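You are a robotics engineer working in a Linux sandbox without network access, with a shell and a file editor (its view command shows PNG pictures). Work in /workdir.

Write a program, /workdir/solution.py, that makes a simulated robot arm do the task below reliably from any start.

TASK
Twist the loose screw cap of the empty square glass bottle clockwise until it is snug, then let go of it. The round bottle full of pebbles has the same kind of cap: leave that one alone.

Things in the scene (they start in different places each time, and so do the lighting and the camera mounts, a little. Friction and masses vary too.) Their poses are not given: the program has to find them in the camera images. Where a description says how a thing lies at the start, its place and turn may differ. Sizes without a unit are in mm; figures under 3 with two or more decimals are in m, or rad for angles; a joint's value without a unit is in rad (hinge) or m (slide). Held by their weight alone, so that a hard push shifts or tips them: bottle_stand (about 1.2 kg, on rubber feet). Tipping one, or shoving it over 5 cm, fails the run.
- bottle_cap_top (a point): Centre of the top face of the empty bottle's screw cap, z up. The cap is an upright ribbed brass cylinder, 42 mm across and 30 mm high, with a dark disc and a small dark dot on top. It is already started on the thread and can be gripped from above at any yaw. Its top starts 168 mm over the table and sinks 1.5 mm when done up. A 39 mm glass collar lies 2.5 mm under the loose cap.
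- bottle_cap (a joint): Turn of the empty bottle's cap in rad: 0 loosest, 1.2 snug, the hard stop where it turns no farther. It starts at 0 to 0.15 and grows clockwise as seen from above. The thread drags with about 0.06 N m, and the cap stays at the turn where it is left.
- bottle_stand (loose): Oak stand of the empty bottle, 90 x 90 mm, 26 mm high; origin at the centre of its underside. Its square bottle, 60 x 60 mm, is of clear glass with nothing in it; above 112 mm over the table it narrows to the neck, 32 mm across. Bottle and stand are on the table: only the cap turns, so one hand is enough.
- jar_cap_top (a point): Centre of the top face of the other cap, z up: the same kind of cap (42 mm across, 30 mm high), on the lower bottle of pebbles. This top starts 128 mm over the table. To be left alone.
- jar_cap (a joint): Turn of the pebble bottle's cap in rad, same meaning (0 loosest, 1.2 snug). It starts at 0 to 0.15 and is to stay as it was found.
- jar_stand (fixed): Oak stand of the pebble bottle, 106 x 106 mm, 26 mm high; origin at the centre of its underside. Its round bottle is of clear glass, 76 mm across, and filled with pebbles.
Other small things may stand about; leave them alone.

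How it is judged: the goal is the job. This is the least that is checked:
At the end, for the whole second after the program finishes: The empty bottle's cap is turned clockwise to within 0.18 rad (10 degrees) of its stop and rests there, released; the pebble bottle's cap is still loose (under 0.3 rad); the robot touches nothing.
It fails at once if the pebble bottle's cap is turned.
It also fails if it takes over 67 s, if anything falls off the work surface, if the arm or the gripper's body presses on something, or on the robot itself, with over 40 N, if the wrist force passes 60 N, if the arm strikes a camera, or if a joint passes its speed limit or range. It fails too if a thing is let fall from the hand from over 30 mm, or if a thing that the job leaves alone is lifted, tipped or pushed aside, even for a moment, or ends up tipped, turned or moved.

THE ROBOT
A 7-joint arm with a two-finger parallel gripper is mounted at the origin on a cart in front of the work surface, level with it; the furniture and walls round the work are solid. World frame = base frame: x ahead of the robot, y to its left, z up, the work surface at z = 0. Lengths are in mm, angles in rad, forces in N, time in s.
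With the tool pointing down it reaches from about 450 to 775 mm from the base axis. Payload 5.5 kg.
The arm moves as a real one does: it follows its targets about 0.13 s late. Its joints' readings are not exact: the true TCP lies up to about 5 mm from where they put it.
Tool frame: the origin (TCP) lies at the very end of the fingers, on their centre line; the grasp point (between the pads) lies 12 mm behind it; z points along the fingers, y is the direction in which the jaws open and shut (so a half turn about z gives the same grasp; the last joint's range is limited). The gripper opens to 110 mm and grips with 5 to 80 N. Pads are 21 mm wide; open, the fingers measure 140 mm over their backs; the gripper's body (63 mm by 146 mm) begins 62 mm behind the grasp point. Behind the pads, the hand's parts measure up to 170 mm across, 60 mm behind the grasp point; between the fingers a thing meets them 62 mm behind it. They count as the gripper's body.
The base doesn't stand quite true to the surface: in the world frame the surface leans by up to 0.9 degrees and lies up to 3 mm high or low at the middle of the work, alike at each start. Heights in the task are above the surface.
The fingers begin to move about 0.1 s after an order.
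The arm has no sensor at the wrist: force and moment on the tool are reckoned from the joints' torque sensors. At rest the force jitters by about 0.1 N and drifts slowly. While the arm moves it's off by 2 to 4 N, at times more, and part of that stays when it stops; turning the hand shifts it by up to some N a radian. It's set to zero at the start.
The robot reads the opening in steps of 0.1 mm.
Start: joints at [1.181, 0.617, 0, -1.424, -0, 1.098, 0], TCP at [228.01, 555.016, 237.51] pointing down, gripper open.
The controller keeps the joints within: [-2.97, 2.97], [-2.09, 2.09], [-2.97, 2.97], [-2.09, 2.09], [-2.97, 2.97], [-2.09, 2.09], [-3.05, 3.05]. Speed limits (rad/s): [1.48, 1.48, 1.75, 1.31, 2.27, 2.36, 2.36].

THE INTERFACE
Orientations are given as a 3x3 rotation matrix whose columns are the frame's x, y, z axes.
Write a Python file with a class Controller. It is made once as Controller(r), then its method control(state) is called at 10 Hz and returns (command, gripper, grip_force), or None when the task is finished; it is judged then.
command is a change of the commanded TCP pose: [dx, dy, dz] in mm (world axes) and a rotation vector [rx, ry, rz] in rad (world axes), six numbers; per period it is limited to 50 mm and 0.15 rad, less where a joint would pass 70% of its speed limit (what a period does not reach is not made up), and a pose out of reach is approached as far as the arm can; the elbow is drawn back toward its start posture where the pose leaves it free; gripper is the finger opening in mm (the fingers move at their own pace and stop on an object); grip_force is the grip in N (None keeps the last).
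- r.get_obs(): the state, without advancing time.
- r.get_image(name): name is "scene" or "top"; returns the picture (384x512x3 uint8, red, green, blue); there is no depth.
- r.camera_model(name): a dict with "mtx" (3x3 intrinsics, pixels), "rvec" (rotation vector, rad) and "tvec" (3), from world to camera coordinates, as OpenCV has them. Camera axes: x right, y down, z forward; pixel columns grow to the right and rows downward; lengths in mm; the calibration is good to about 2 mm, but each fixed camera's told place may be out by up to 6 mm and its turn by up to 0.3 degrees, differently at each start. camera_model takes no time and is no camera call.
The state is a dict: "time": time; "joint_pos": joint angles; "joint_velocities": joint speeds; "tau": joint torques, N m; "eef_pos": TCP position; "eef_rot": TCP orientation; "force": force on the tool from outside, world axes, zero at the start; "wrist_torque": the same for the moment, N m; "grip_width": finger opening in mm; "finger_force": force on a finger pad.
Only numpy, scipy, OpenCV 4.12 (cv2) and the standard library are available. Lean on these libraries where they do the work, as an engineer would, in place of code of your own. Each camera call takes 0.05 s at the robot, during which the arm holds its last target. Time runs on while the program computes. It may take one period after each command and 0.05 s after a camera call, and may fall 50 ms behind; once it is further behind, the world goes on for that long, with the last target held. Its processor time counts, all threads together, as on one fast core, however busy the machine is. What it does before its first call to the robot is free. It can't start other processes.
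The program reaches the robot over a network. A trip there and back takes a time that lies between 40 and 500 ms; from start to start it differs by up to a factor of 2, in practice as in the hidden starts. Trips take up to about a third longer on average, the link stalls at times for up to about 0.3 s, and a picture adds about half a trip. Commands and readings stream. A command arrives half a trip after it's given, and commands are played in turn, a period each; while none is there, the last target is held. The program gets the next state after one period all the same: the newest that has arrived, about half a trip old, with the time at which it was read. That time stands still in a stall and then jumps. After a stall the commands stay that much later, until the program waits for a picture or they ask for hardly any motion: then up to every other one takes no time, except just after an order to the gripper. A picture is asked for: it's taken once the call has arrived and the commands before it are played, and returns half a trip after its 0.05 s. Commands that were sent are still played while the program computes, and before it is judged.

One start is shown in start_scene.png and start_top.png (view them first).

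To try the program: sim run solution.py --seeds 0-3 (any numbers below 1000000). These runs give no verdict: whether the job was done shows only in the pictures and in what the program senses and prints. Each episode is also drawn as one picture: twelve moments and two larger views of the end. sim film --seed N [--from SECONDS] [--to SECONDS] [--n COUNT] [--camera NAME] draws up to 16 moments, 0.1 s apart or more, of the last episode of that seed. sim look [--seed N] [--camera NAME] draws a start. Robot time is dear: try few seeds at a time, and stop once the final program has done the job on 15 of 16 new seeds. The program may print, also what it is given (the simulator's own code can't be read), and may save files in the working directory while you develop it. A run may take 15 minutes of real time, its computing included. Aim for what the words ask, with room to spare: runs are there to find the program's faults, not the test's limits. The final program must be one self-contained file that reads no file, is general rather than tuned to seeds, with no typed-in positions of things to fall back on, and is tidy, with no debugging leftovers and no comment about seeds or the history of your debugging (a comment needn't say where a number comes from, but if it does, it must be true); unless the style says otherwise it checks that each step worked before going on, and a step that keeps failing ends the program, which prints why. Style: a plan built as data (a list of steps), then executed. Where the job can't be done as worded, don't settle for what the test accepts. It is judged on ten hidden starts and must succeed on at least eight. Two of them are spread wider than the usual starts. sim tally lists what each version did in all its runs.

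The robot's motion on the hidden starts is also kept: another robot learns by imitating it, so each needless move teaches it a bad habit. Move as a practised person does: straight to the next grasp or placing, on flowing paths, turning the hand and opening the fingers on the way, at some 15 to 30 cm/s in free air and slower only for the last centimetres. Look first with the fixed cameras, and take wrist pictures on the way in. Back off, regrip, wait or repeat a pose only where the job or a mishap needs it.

View /workdir/start_scene.png

View /workdir/start_top.png

```bash
cd /workdir; ls -la; sim --help; sim run --help; sim look --help; sim film --help; nproc; python3 -c "import cv2,scipy;print(cv2.__version__,scipy.__version__)"
```

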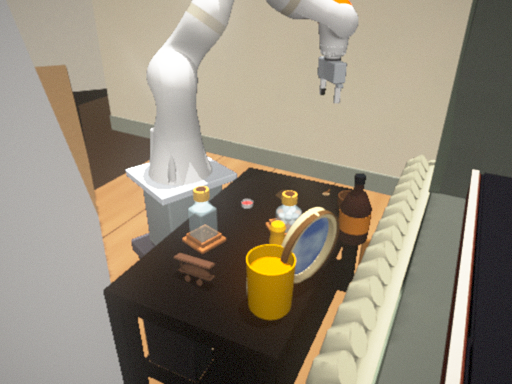

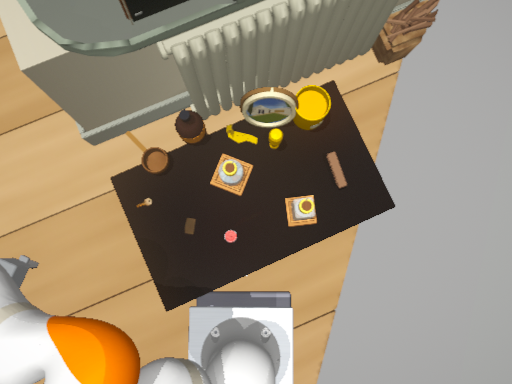

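```text
total 528
drwxr-xr-x  3 agent agent   4096 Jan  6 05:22 .
drwxr-xr-x 23 root  root    4096 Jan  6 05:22 ..
drwxr-xr-x  2 agent agent   4096 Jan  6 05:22 pics
-rw-r--r--  1 agent agent 314365 Jan  1  1970 start_scene.png
-rw-r--r--  1 agent agent 211211 Jan  1  1970 start_top.png
usage: sim [-h] {run,look,film,tally} ...

positional arguments:
  {run,look,film,tally}

options:
  -h, --help            show this help message and exit
usage: sim run [-h] [--seeds SEEDS] [--film] program

positional arguments:
  program

options:
  -h, --help     show this help message and exit
  --seeds SEEDS
  --film
usage: sim look [-h] [--seed SEED] [--camera CAMERA]

options:
  -h, --help       show this help message and exit
  --seed SEED
  --camera CAMERA
usage: sim film [-h] [--seed SEED] [--from START] [--to STOP] [--n N]
                [--camera CAMERA]

options:
  -h, --help       show this help message and exit
  --seed SEED
  --from START
  --to STOP
  --n N
  --camera CAMERA
4
4.12.0 1.16.1
```

```bash
cd /workdir; mkdir -p data; cat > cap.py <<'E'
import numpy as np, cv2, pickle, time, os, glob
class Controller:
    def __init__(s,r):
        s.r=r
    def control(s,st):
        r=s.r
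        d={'st':st}
        for n in('scene','top'):
            d[n]=r.get_image(n); d[n+'_m']=r.camera_model(n)
        k=len(glob.glob('data/*.pkl'))
        import hashlib
        h=hashlib.md5(d['top'].tobytes()).hexdigest()[:6]
        pickle.dump(d,open(f'data/{h}.pkl','wb'))
        print(h,st,d['scene_m'],d['top_m'],r.get_obs()['time'])
        return None
E
time sim run cap.py --seeds 0-3; ls data pics
```

```bash
cd /workdir; time sim look --seed 5 --camera top; sim look --seed 6; sim tally; ls pics
```

```text
seed 0: ran (1.72 s)
  peaks (forces smoothed over 0.04 s; joint_speed as a share of its limit): {'wrist_N': 0.04, 'joint_speed': 0.0}
  printed:
    e62438 {'time': 0.0, 'joint_pos': array([ 1.18099635e+00,  6.17298192e-01,  6.83313362e-06, -1.42439831e+00,
            4.88220096e-08,  1.09829033e+00,  6.73164480e-06]), 'joint_velocities': array([-0.00191268, -0.00095739, -0.00160901, -0.00019321,  0.00094937,
            0.00309077,  0.00047649]), 'tau': array([-2.76061084e-03, -6.03642894e+01, -4.70443091e-01,  2.47384018e+01,
           -6.27348310e-01, -9.61860897e-03,  1.49941326e-02]), 'eef_pos': array([228.00976647, 555.01995681, 237.51193467]), 'eef_rot': array([[-3.80004015e-01, -9.24984638e-01,  6.06510416e-04],
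           [-9.24983443e-01,  3.80004499e-01,  1.48688340e-03],
           [-1.60582099e-03,  4.00956880e-06, -9.99998711e-01]]), 'force': array([0., 0., 0.]), 'wrist_torque': array([-0.00168961, -0.0010929 , -0.00254144]), 'finger_force': 0.0, 'grip_width': 110.49400000000001} {'mtx': array([[413.45159687,   0.        , 252.88080096],
           [  0.        , 413.45159687, 193.90795979],
           [  0.        ,   0.        ,   1.        ]]), 'rvec': array([ 1.90924663,  0.8830278 , -0.55393377]), 'tvec': array([-252.83812975,  -74.4891619 , 1597.58797721])} {'mtx': array([[470.26079065,   0.        , 258.87872743],
           [  0.        , 470.26079065, 193.67702159],
           [  0.        ,   0.        ,   1.        ]]), 'rvec': array([ 2.15991171, -2.15460887,  0.12728302]), 'tvec': array([ -38.35885027,  515.28260889, 1406.7755091 ])} 0.3667
seed 1: ran (1.62 s)
  peaks (forces smoothed over 0.04 s; joint_speed as a share of its limit): {'wrist_N': 0.04, 'joint_speed': 0.0}
  printed:
    984a28 {'time': 0.0, 'joint_pos': array([ 1.18100069e+00,  6.17302167e-01,  7.83482487e-07, -1.42440263e+00,
            1.27423844e-06,  1.09830180e+00, -1.84262226e-06]), 'joint_velocities': array([-0.00160441, -0.0001745 ,  0.00241296,  0.00163049,  0.00121399,
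            0.00149061,  0.00108044]), 'tau': array([-5.75813651e-04, -6.03480325e+01, -4.62627775e-01,  2.47577539e+01,
           -6.12866811e-01, -3.37479507e-03,  1.47395922e-02]), 'eef_pos': array([228.00802335, 555.01445919, 237.50800291]), 'eef_rot': array([[-3.79997157e-01, -9.24987459e-01,  6.01229408e-04],
           [-9.24986295e-01,  3.79997633e-01,  1.46768228e-03],
           [-1.58605346e-03,  1.58613227e-06, -9.99998742e-01]]), 'force': array([0., 0., 0.]), 'wrist_torque': array([ 0.00250792, -0.00573801,  0.00169765]), 'finger_force': 0.0, 'grip_width': 110.49400000000001} {'mtx': array([[413.45159687,   0.        , 252.88080096],
           [  0.        , 413.45159687, 193.90795979],
           [  0.        ,   0.        ,   1.        ]]), 'rvec': array([ 1.91856373,  0.89683756, -0.52000898]), 'tvec': array([-302.07066227, -107.43343793, 1593.17504133])} {'mtx': array([[470.26079065,   0.        , 258.87872743],
           [  0.        , 470.26079065, 193.67702159],
           [  0.        ,   0.        ,   1.        ]]), 'rvec': array([ 2.15067374, -2.19252693,  0.10599799]), 'tvec': array([ -45.35723047,  481.73172186, 1414.04733954])} 0.275
seed 2: ran (1.87 s)
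  peaks (forces smoothed over 0.04 s; joint_speed as a share of its limit): {'wrist_N': 0.04, 'joint_speed': 0.0}
  printed:
    8fed47 {'time': 0.0, 'joint_pos': array([ 1.18100653e+00,  6.17302316e-01,  3.57347382e-06, -1.42439872e+00,
           -3.44534271e-06,  1.09830528e+00,  1.04835916e-06]), 'joint_velocities': array([ 0.00150953,  0.0006666 ,  0.00140021, -0.00173008,  0.00095376,
            0.00041497,  0.0004288 ]), 'tau': array([-3.05389273e-03, -6.03629545e+01, -4.86925096e-01,  2.47382245e+01,
           -6.22894540e-01, -8.51527183e-03, -2.59034645e-03]), 'eef_pos': array([228.00474868, 555.01668538, 237.50930901]), 'eef_rot': array([[-3.79990341e-01, -9.24990257e-01,  6.03719152e-04],
           [-9.24989094e-01,  3.79990821e-01,  1.46696731e-03],
           [-1.58633821e-03, -1.00022182e-06, -9.99998742e-01]]), 'force': array([0., 0., 0.]), 'wrist_torque': array([ 0.00063161,  0.00329516, -0.00179467]), 'finger_force': 0.0, 'grip_width': 110.49400000000001} {'mtx': array([[413.45159687,   0.        , 252.88080096],
           [  0.        , 413.45159687, 193.90795979],
           [  0.        ,   0.        ,   1.        ]]), 'rvec': array([ 1.91002345,  0.91959535, -0.52118676]), 'tvec': array([-254.59883168, -107.15277859, 1595.50532643])} {'mtx': array([[470.26079065,   0.        , 258.87872743],
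           [  0.        , 470.26079065, 193.67702159],
           [  0.        ,   0.        ,   1.        ]]), 'rvec': array([ 2.12365776, -2.18820305,  0.11669312]), 'tvec': array([ -34.01710553,  500.86147398, 1434.52386561])} 0.5083
seed 3: ran (1.68 s)
  peaks (forces smoothed over 0.04 s; joint_speed as a share of its limit): {'wrist_N': 0.04, 'joint_speed': 0.0}
  printed:
    7f13b3 {'time': 0.0, 'joint_pos': array([ 1.18100232e+00,  6.17301535e-01, -7.59240800e-07, -1.42439921e+00,
            7.11265349e-06,  1.09829951e+00,  2.41623695e-06]), 'joint_velocities': array([ 4.09138287e-04,  1.08265563e-03, -2.79146109e-04, -1.23924619e-03,
           -6.75699991e-05, -1.39221670e-03,  1.53888734e-04]), 'tau': array([ 1.34511652e-02, -6.03560122e+01, -4.78437513e-01,  2.47233778e+01,
           -6.23317192e-01,  9.20679185e-04,  1.81324905e-02]), 'eef_pos': array([228.00743393, 555.01720499, 237.509604  ]), 'eef_rot': array([[-3.80003204e-01, -9.24984976e-01,  5.99654616e-04],
           [-9.24983800e-01,  3.80003677e-01,  1.47518145e-03],
           [-1.59239164e-03,  5.90287143e-06, -9.99998732e-01]]), 'force': array([0., 0., 0.]), 'wrist_torque': array([-0.00166913, -0.00232039, -0.00354829]), 'finger_force': 0.0, 'grip_width': 110.49400000000001} {'mtx': array([[413.45159687,   0.        , 252.88080096],
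           [  0.        , 413.45159687, 193.90795979],
           [  0.        ,   0.        ,   1.        ]]), 'rvec': array([ 1.89722797,  0.91900669, -0.51506129]), 'tvec': array([-277.41221928,  -89.59189302, 1597.07251991])} {'mtx': array([[470.26079065,   0.        , 258.87872743],
           [  0.        , 470.26079065, 193.67702159],
           [  0.        ,   0.        ,   1.        ]]), 'rvec': array([ 2.14981723, -2.17775082,  0.10427382]), 'tvec': array([ -43.51443524,  495.70685216, 1434.42838671])} 0.325
4 run
data:
7f13b3.pkl
8fed47.pkl
984a28.pkl
e62438.pkl

pics:

real	0m4.798s
user	0m0.021s
sys	0m0.004s
```

```text
picture: /workdir/pics/look_1.png
picture: /workdir/pics/look_2.png
version 1, cap.py: 4 runs, on seeds 0-3; peak wrist force 0 N, highest fall 0 mm, largest shift of a thing to be left alone 0 mm
The program as it stands hasn't run.
look_1.png
look_2.png

real	0m2.129s
user	0m0.015s
sys	0m0.007s
```

```bash
cd /workdir; sim run cap.py --seeds 4-11 | grep -v '^ \{6,\}' | cut -c1-60 | grep -v peaks; cat > mont.py <<'E'
import pickle,glob,cv2,numpy as np,os
fs=sorted(glob.glob('data/*.pkl'),key=os.path.getmtime)
for cam,(x0,x1,y0,y1) in (('top',(100,400,70,320)),('scene',(100,400,130,380))):
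  for p in range(0,len(fs),6):
    ims=[]
    for f in fs[p:p+6]:
        d=pickle.load(open(f,'rb'))
        im=cv2.resize(d[cam][y0:y1,x0:x1,::-1],None,fx=2,fy=2,interpolation=cv2.INTER_CUBIC)
        cv2.putText(im,f[5:11],(5,20),0,.7,(0,255,0),2); ims.append(im)
    while len(ims)<6: ims.append(ims[0]*0)
    cv2.imwrite(f'pics/m_{cam}{p//6}.png',np.vstack([np.hstack(ims[:3]),np.hstack(ims[3:])]))
E
python3 mont.py
```

View /workdir/pics/m_top0.png

View /workdir/pics/m_scene0.png

View /workdir/pics/m_top1.png

View /workdir/pics/m_scene1.png

```text
seed 4: ran (1.77 s)
  printed:
    f614b3 {'time': 0.0, 'joint_pos': array([ 1.18100171e+00
seed 5: ran (1.82 s)
  printed:
    c51e15 {'time': 0.0, 'joint_pos': array([ 1.18100264e+00
seed 6: ran (1.76 s)
  printed:
    d451cc {'time': 0.0, 'joint_pos': array([ 1.18099596e+00
seed 7: ran (1.65 s)
  printed:
    dd26a4 {'time': 0.0, 'joint_pos': array([ 1.18099755e+00
seed 8: ran (1.63 s)
  printed:
    f8f4aa {'time': 0.0, 'joint_pos': array([ 1.18100096e+00
seed 9: ran (1.66 s)
  printed:
    88ab2d {'time': 0.0, 'joint_pos': array([ 1.18100618e+00
seed 10: ran (1.67 s)
  printed:
    ab67f7 {'time': 0.0, 'joint_pos': array([ 1.18100063e+00
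seed 11: ran (1.79 s)
  printed:
    ef46e1 {'time': 0.0, 'joint_pos': array([ 1.18100593e+00
8 run
```

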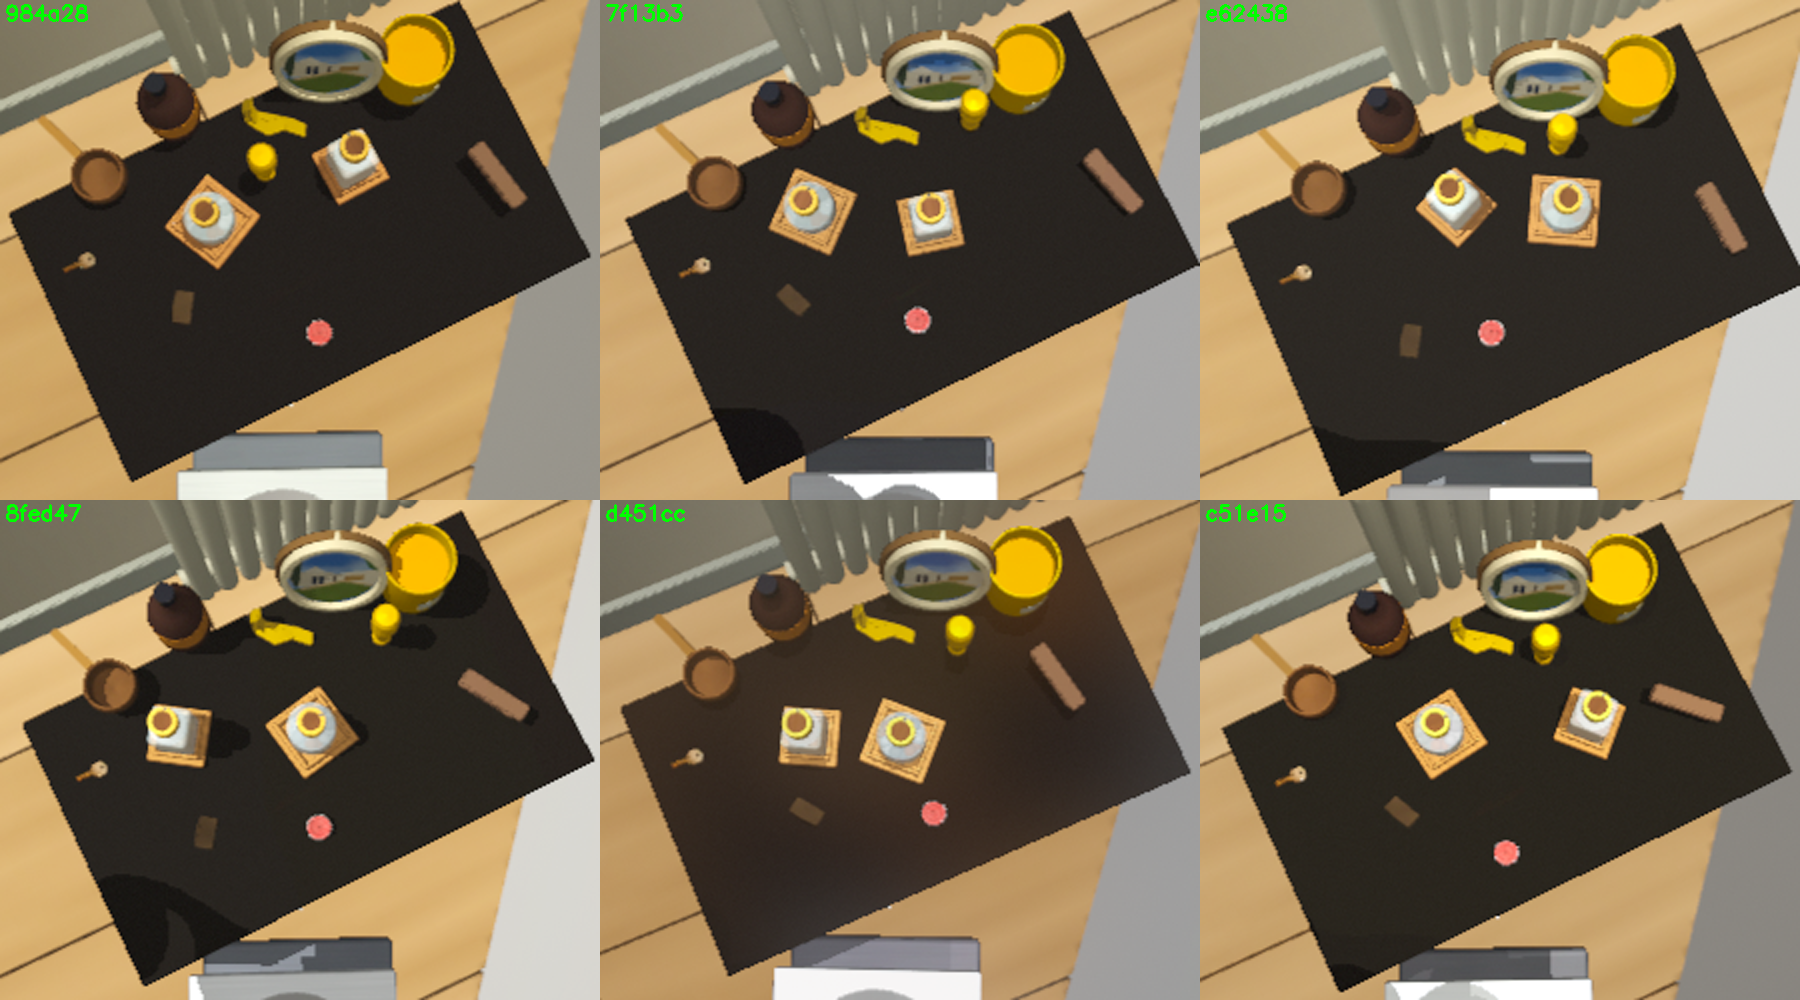

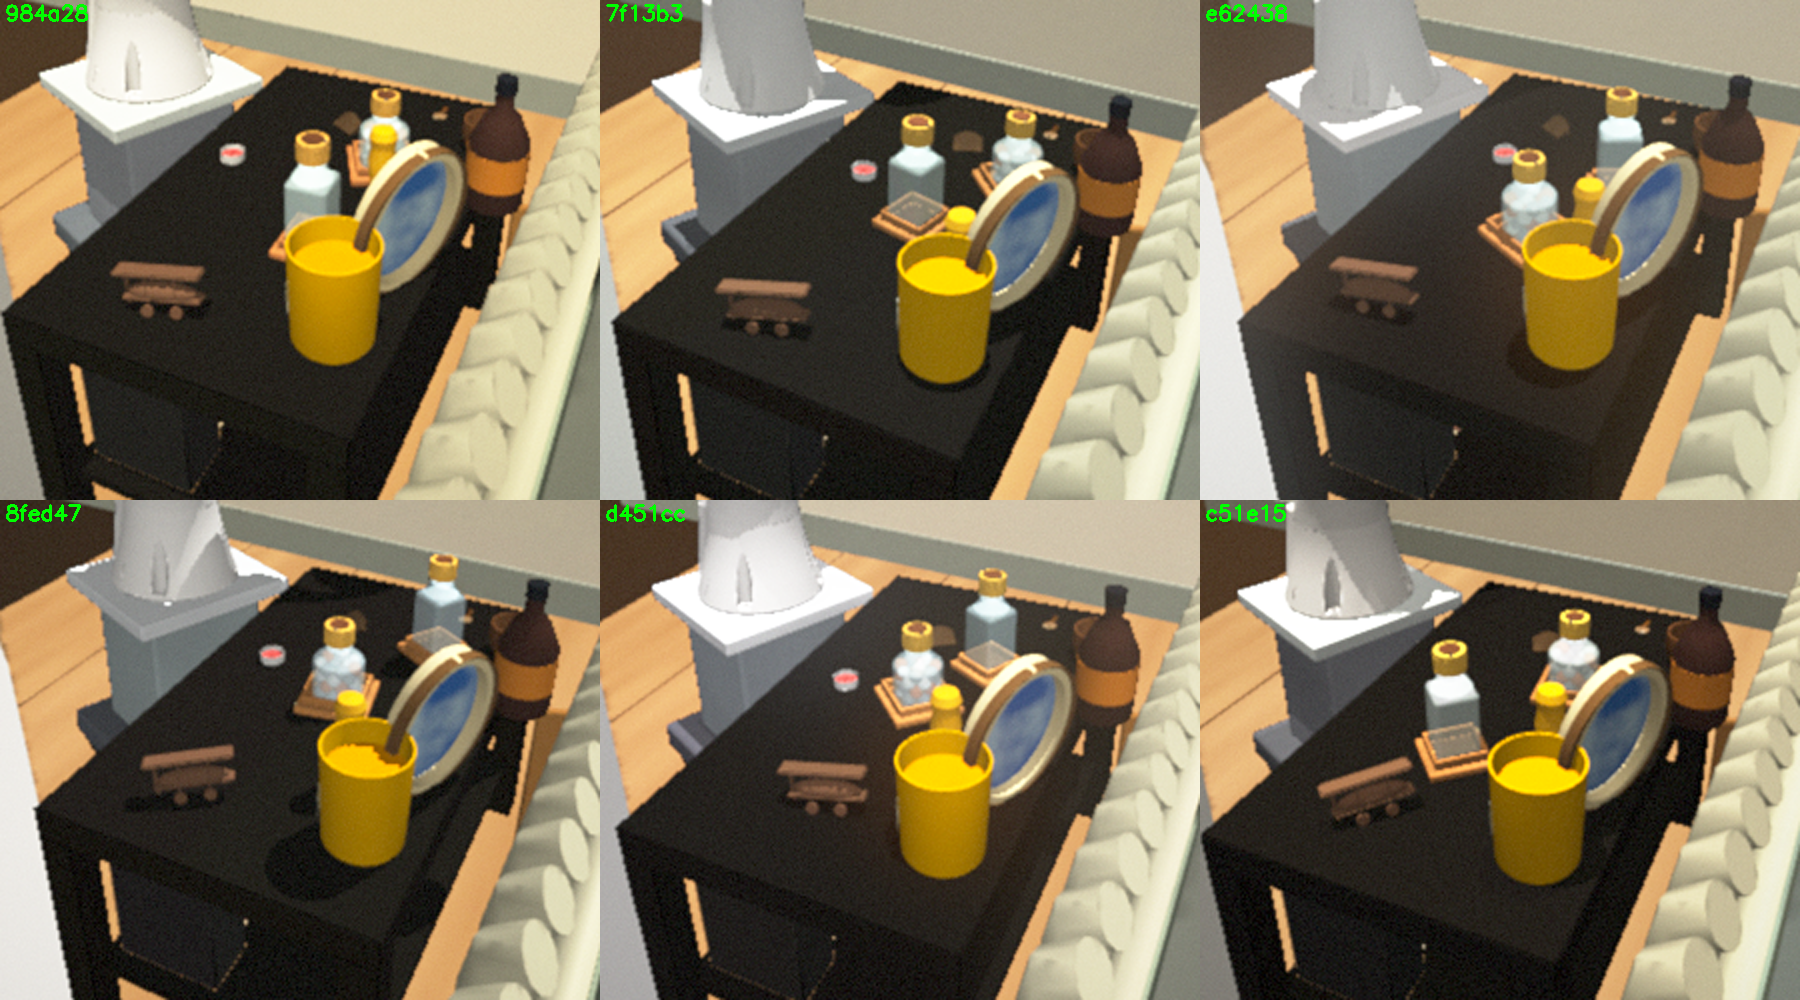

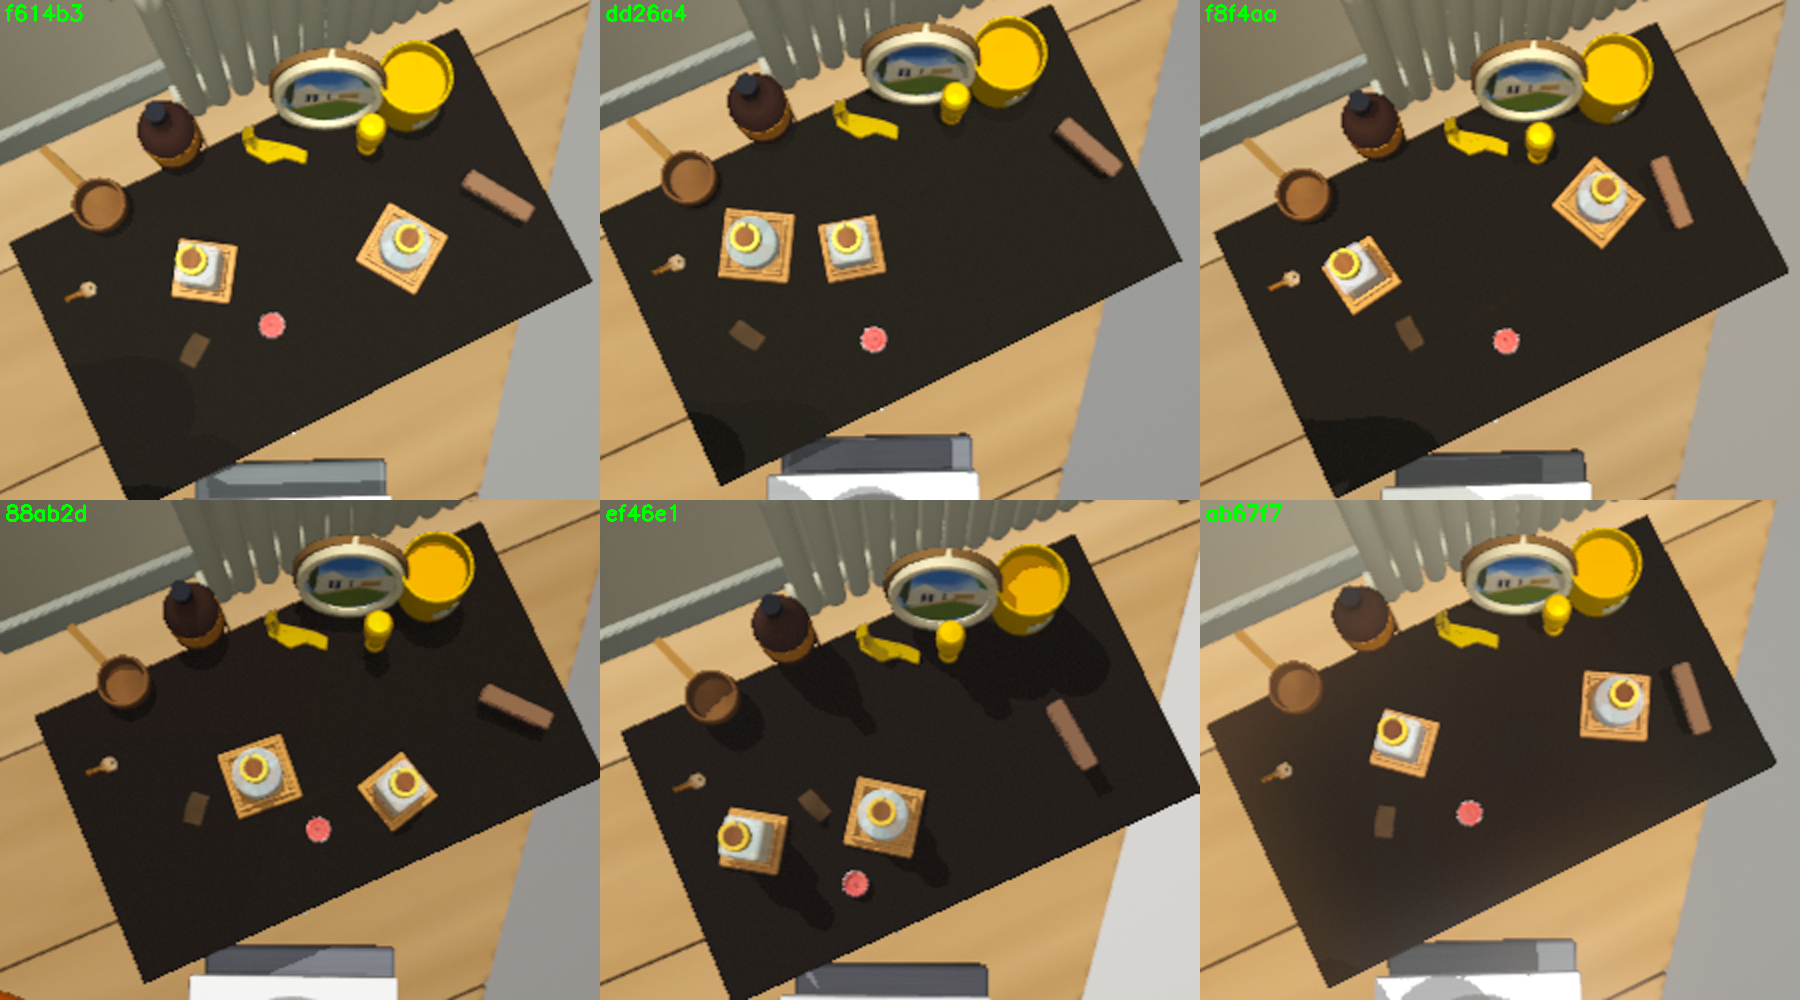

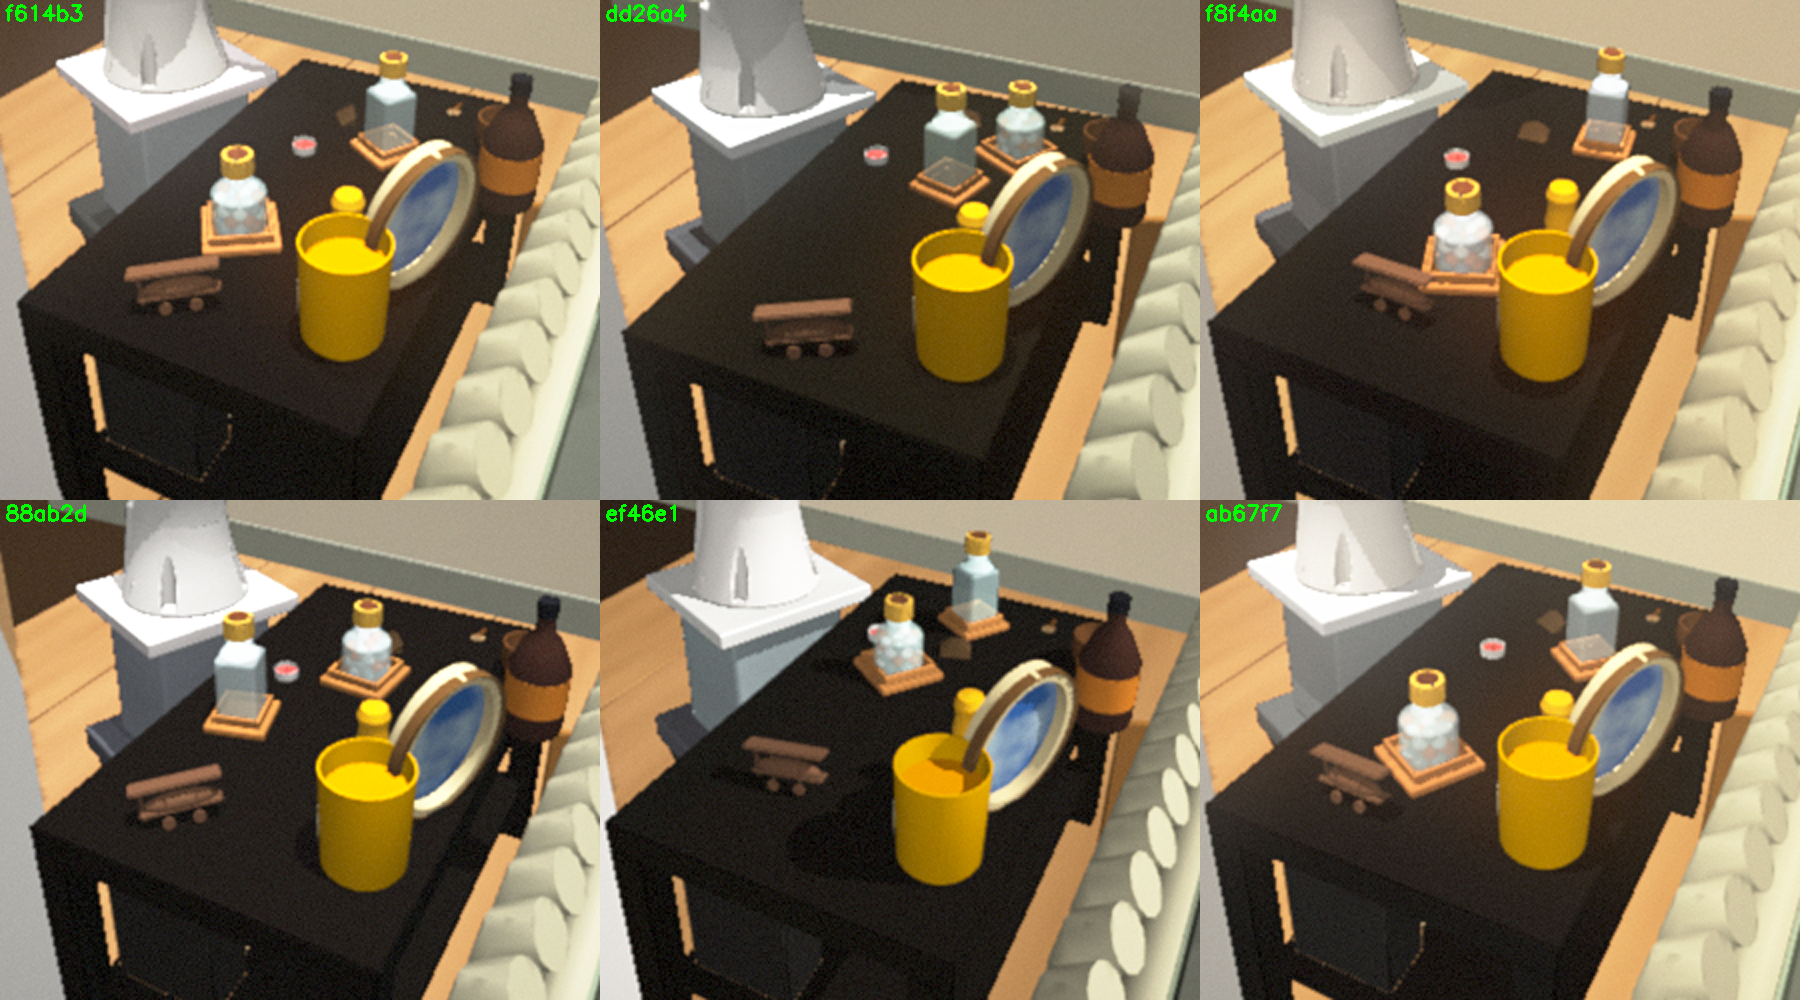

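```bash
cd /workdir; cat > z.py <<'E'
import pickle,glob,cv2,numpy as np,os
np.set_printoptions(precision=1,suppress=True)
fs=sorted(glob.glob('data/*.pkl'),key=os.path.getmtime)
def proj(m,p): return cv2.projectPoints(np.array(p,float).reshape(-1,3),m['rvec'],m['tvec'],m['mtx'],None)[0].reshape(-1,2)
def back(m,uv,z):
    R=cv2.Rodrigues(m['rvec'])[0];c=-R.T@m['tvec'];d=R.T@np.linalg.solve(m['mtx'],[*uv,1]);return c+d*(z-c[2])/d[2]
P={'984a28':[(353,147),(205,212)],'7f13b3':[(331,208),(203,200)],'d451cc':[(197,223),(300,232)],'ef46e1':[(134,336),(281,311)],'f8f4aa':[(144,264),(405,188)]}
rows=[]
for k,ps in P.items():
    d=pickle.load(open(f'data/{k}.pkl','rb'));row=[]
    for c in('top','scene'):
        R=cv2.Rodrigues(d[c+'_m']['rvec'])[0];print(c,-R.T@d[c+'_m']['tvec'])
    for p,z in zip(ps,(168,128)):
        w=back(d['top_m'],(p[0]/2+100-.25,p[1]/2+70-.25),z);print(k,w)
        for c in('top','scene'):
            u,v=proj(d[c+'_m'],w)[0];ui,vi=int(u),int(v)
            im=cv2.resize(d[c][vi-20:vi+20,ui-20:ui+20,::-1],None,fx=8,fy=8,interpolation=0)
            cv2.circle(im,(int((u-ui+20.5)*8),int((v-vi+20.5)*8)),2,(0,255,0),-1);row.append(im)
            if k=='984a28' and z==168: print(d[c][vi,ui-9:ui+10].T)
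    rows.append(np.hstack(row))
cv2.imwrite('pics/z.png',np.vstack(rows))
E
python3 z.py
```

View /workdir/pics/z.png

```text
top [ 341.2  -52.8 1454.1]
scene [1297.6 -705.2  678.2]
984a28 [ 606.4 -105.4  168. ]
[[230 227 201 234 251 209 147 144 143 139 137 137 135 132 129 208 245 235
  208]
 [227 230 196 195 207 161  94  92  92  89  88  89  87  85  83 162 201 201
  178]
 [210 216 172  88  75  64  52  50  51  50  51  49  49  49  46  63  74 118
  128]]
[[ 36  31  39  60  91 131 148 180 199 204 197 200 150 105  87  51  36  30
   34]
 [ 36  29  36  46  67  97 109 133 144 150 146 144 113  78  65  40  29  30
   36]
 [ 30  25  31  30  33  48  48  55  60  67  60  66  51  44  41  24  30  22
   29]]
984a28 [524.9 105.5 128. ]
top [ 342.7  -60.9 1477.9]
scene [1286.3 -712.2  688.4]
7f13b3 [536.3 -69.6 168. ]
7f13b3 [556.5 115.8 128. ]
top [ 325.6  -73.3 1481.5]
scene [1299.1 -695.8  701. ]
d451cc [508.4 111.4 168. ]
d451cc [504.2 -33.1 128. ]
top [ 318.8  -55.9 1452. ]
scene [1268.7 -699.9  696.4]
ef46e1 [374.2 201.5 168. ]
ef46e1 [413.    3.6 128. ]
top [ 316.7  -48.1 1472.5]
scene [1266.5 -704.2  695.6]
f8f4aa [474.8 183.5 168. ]
f8f4aa [ 580.3 -189.2  128. ]
```

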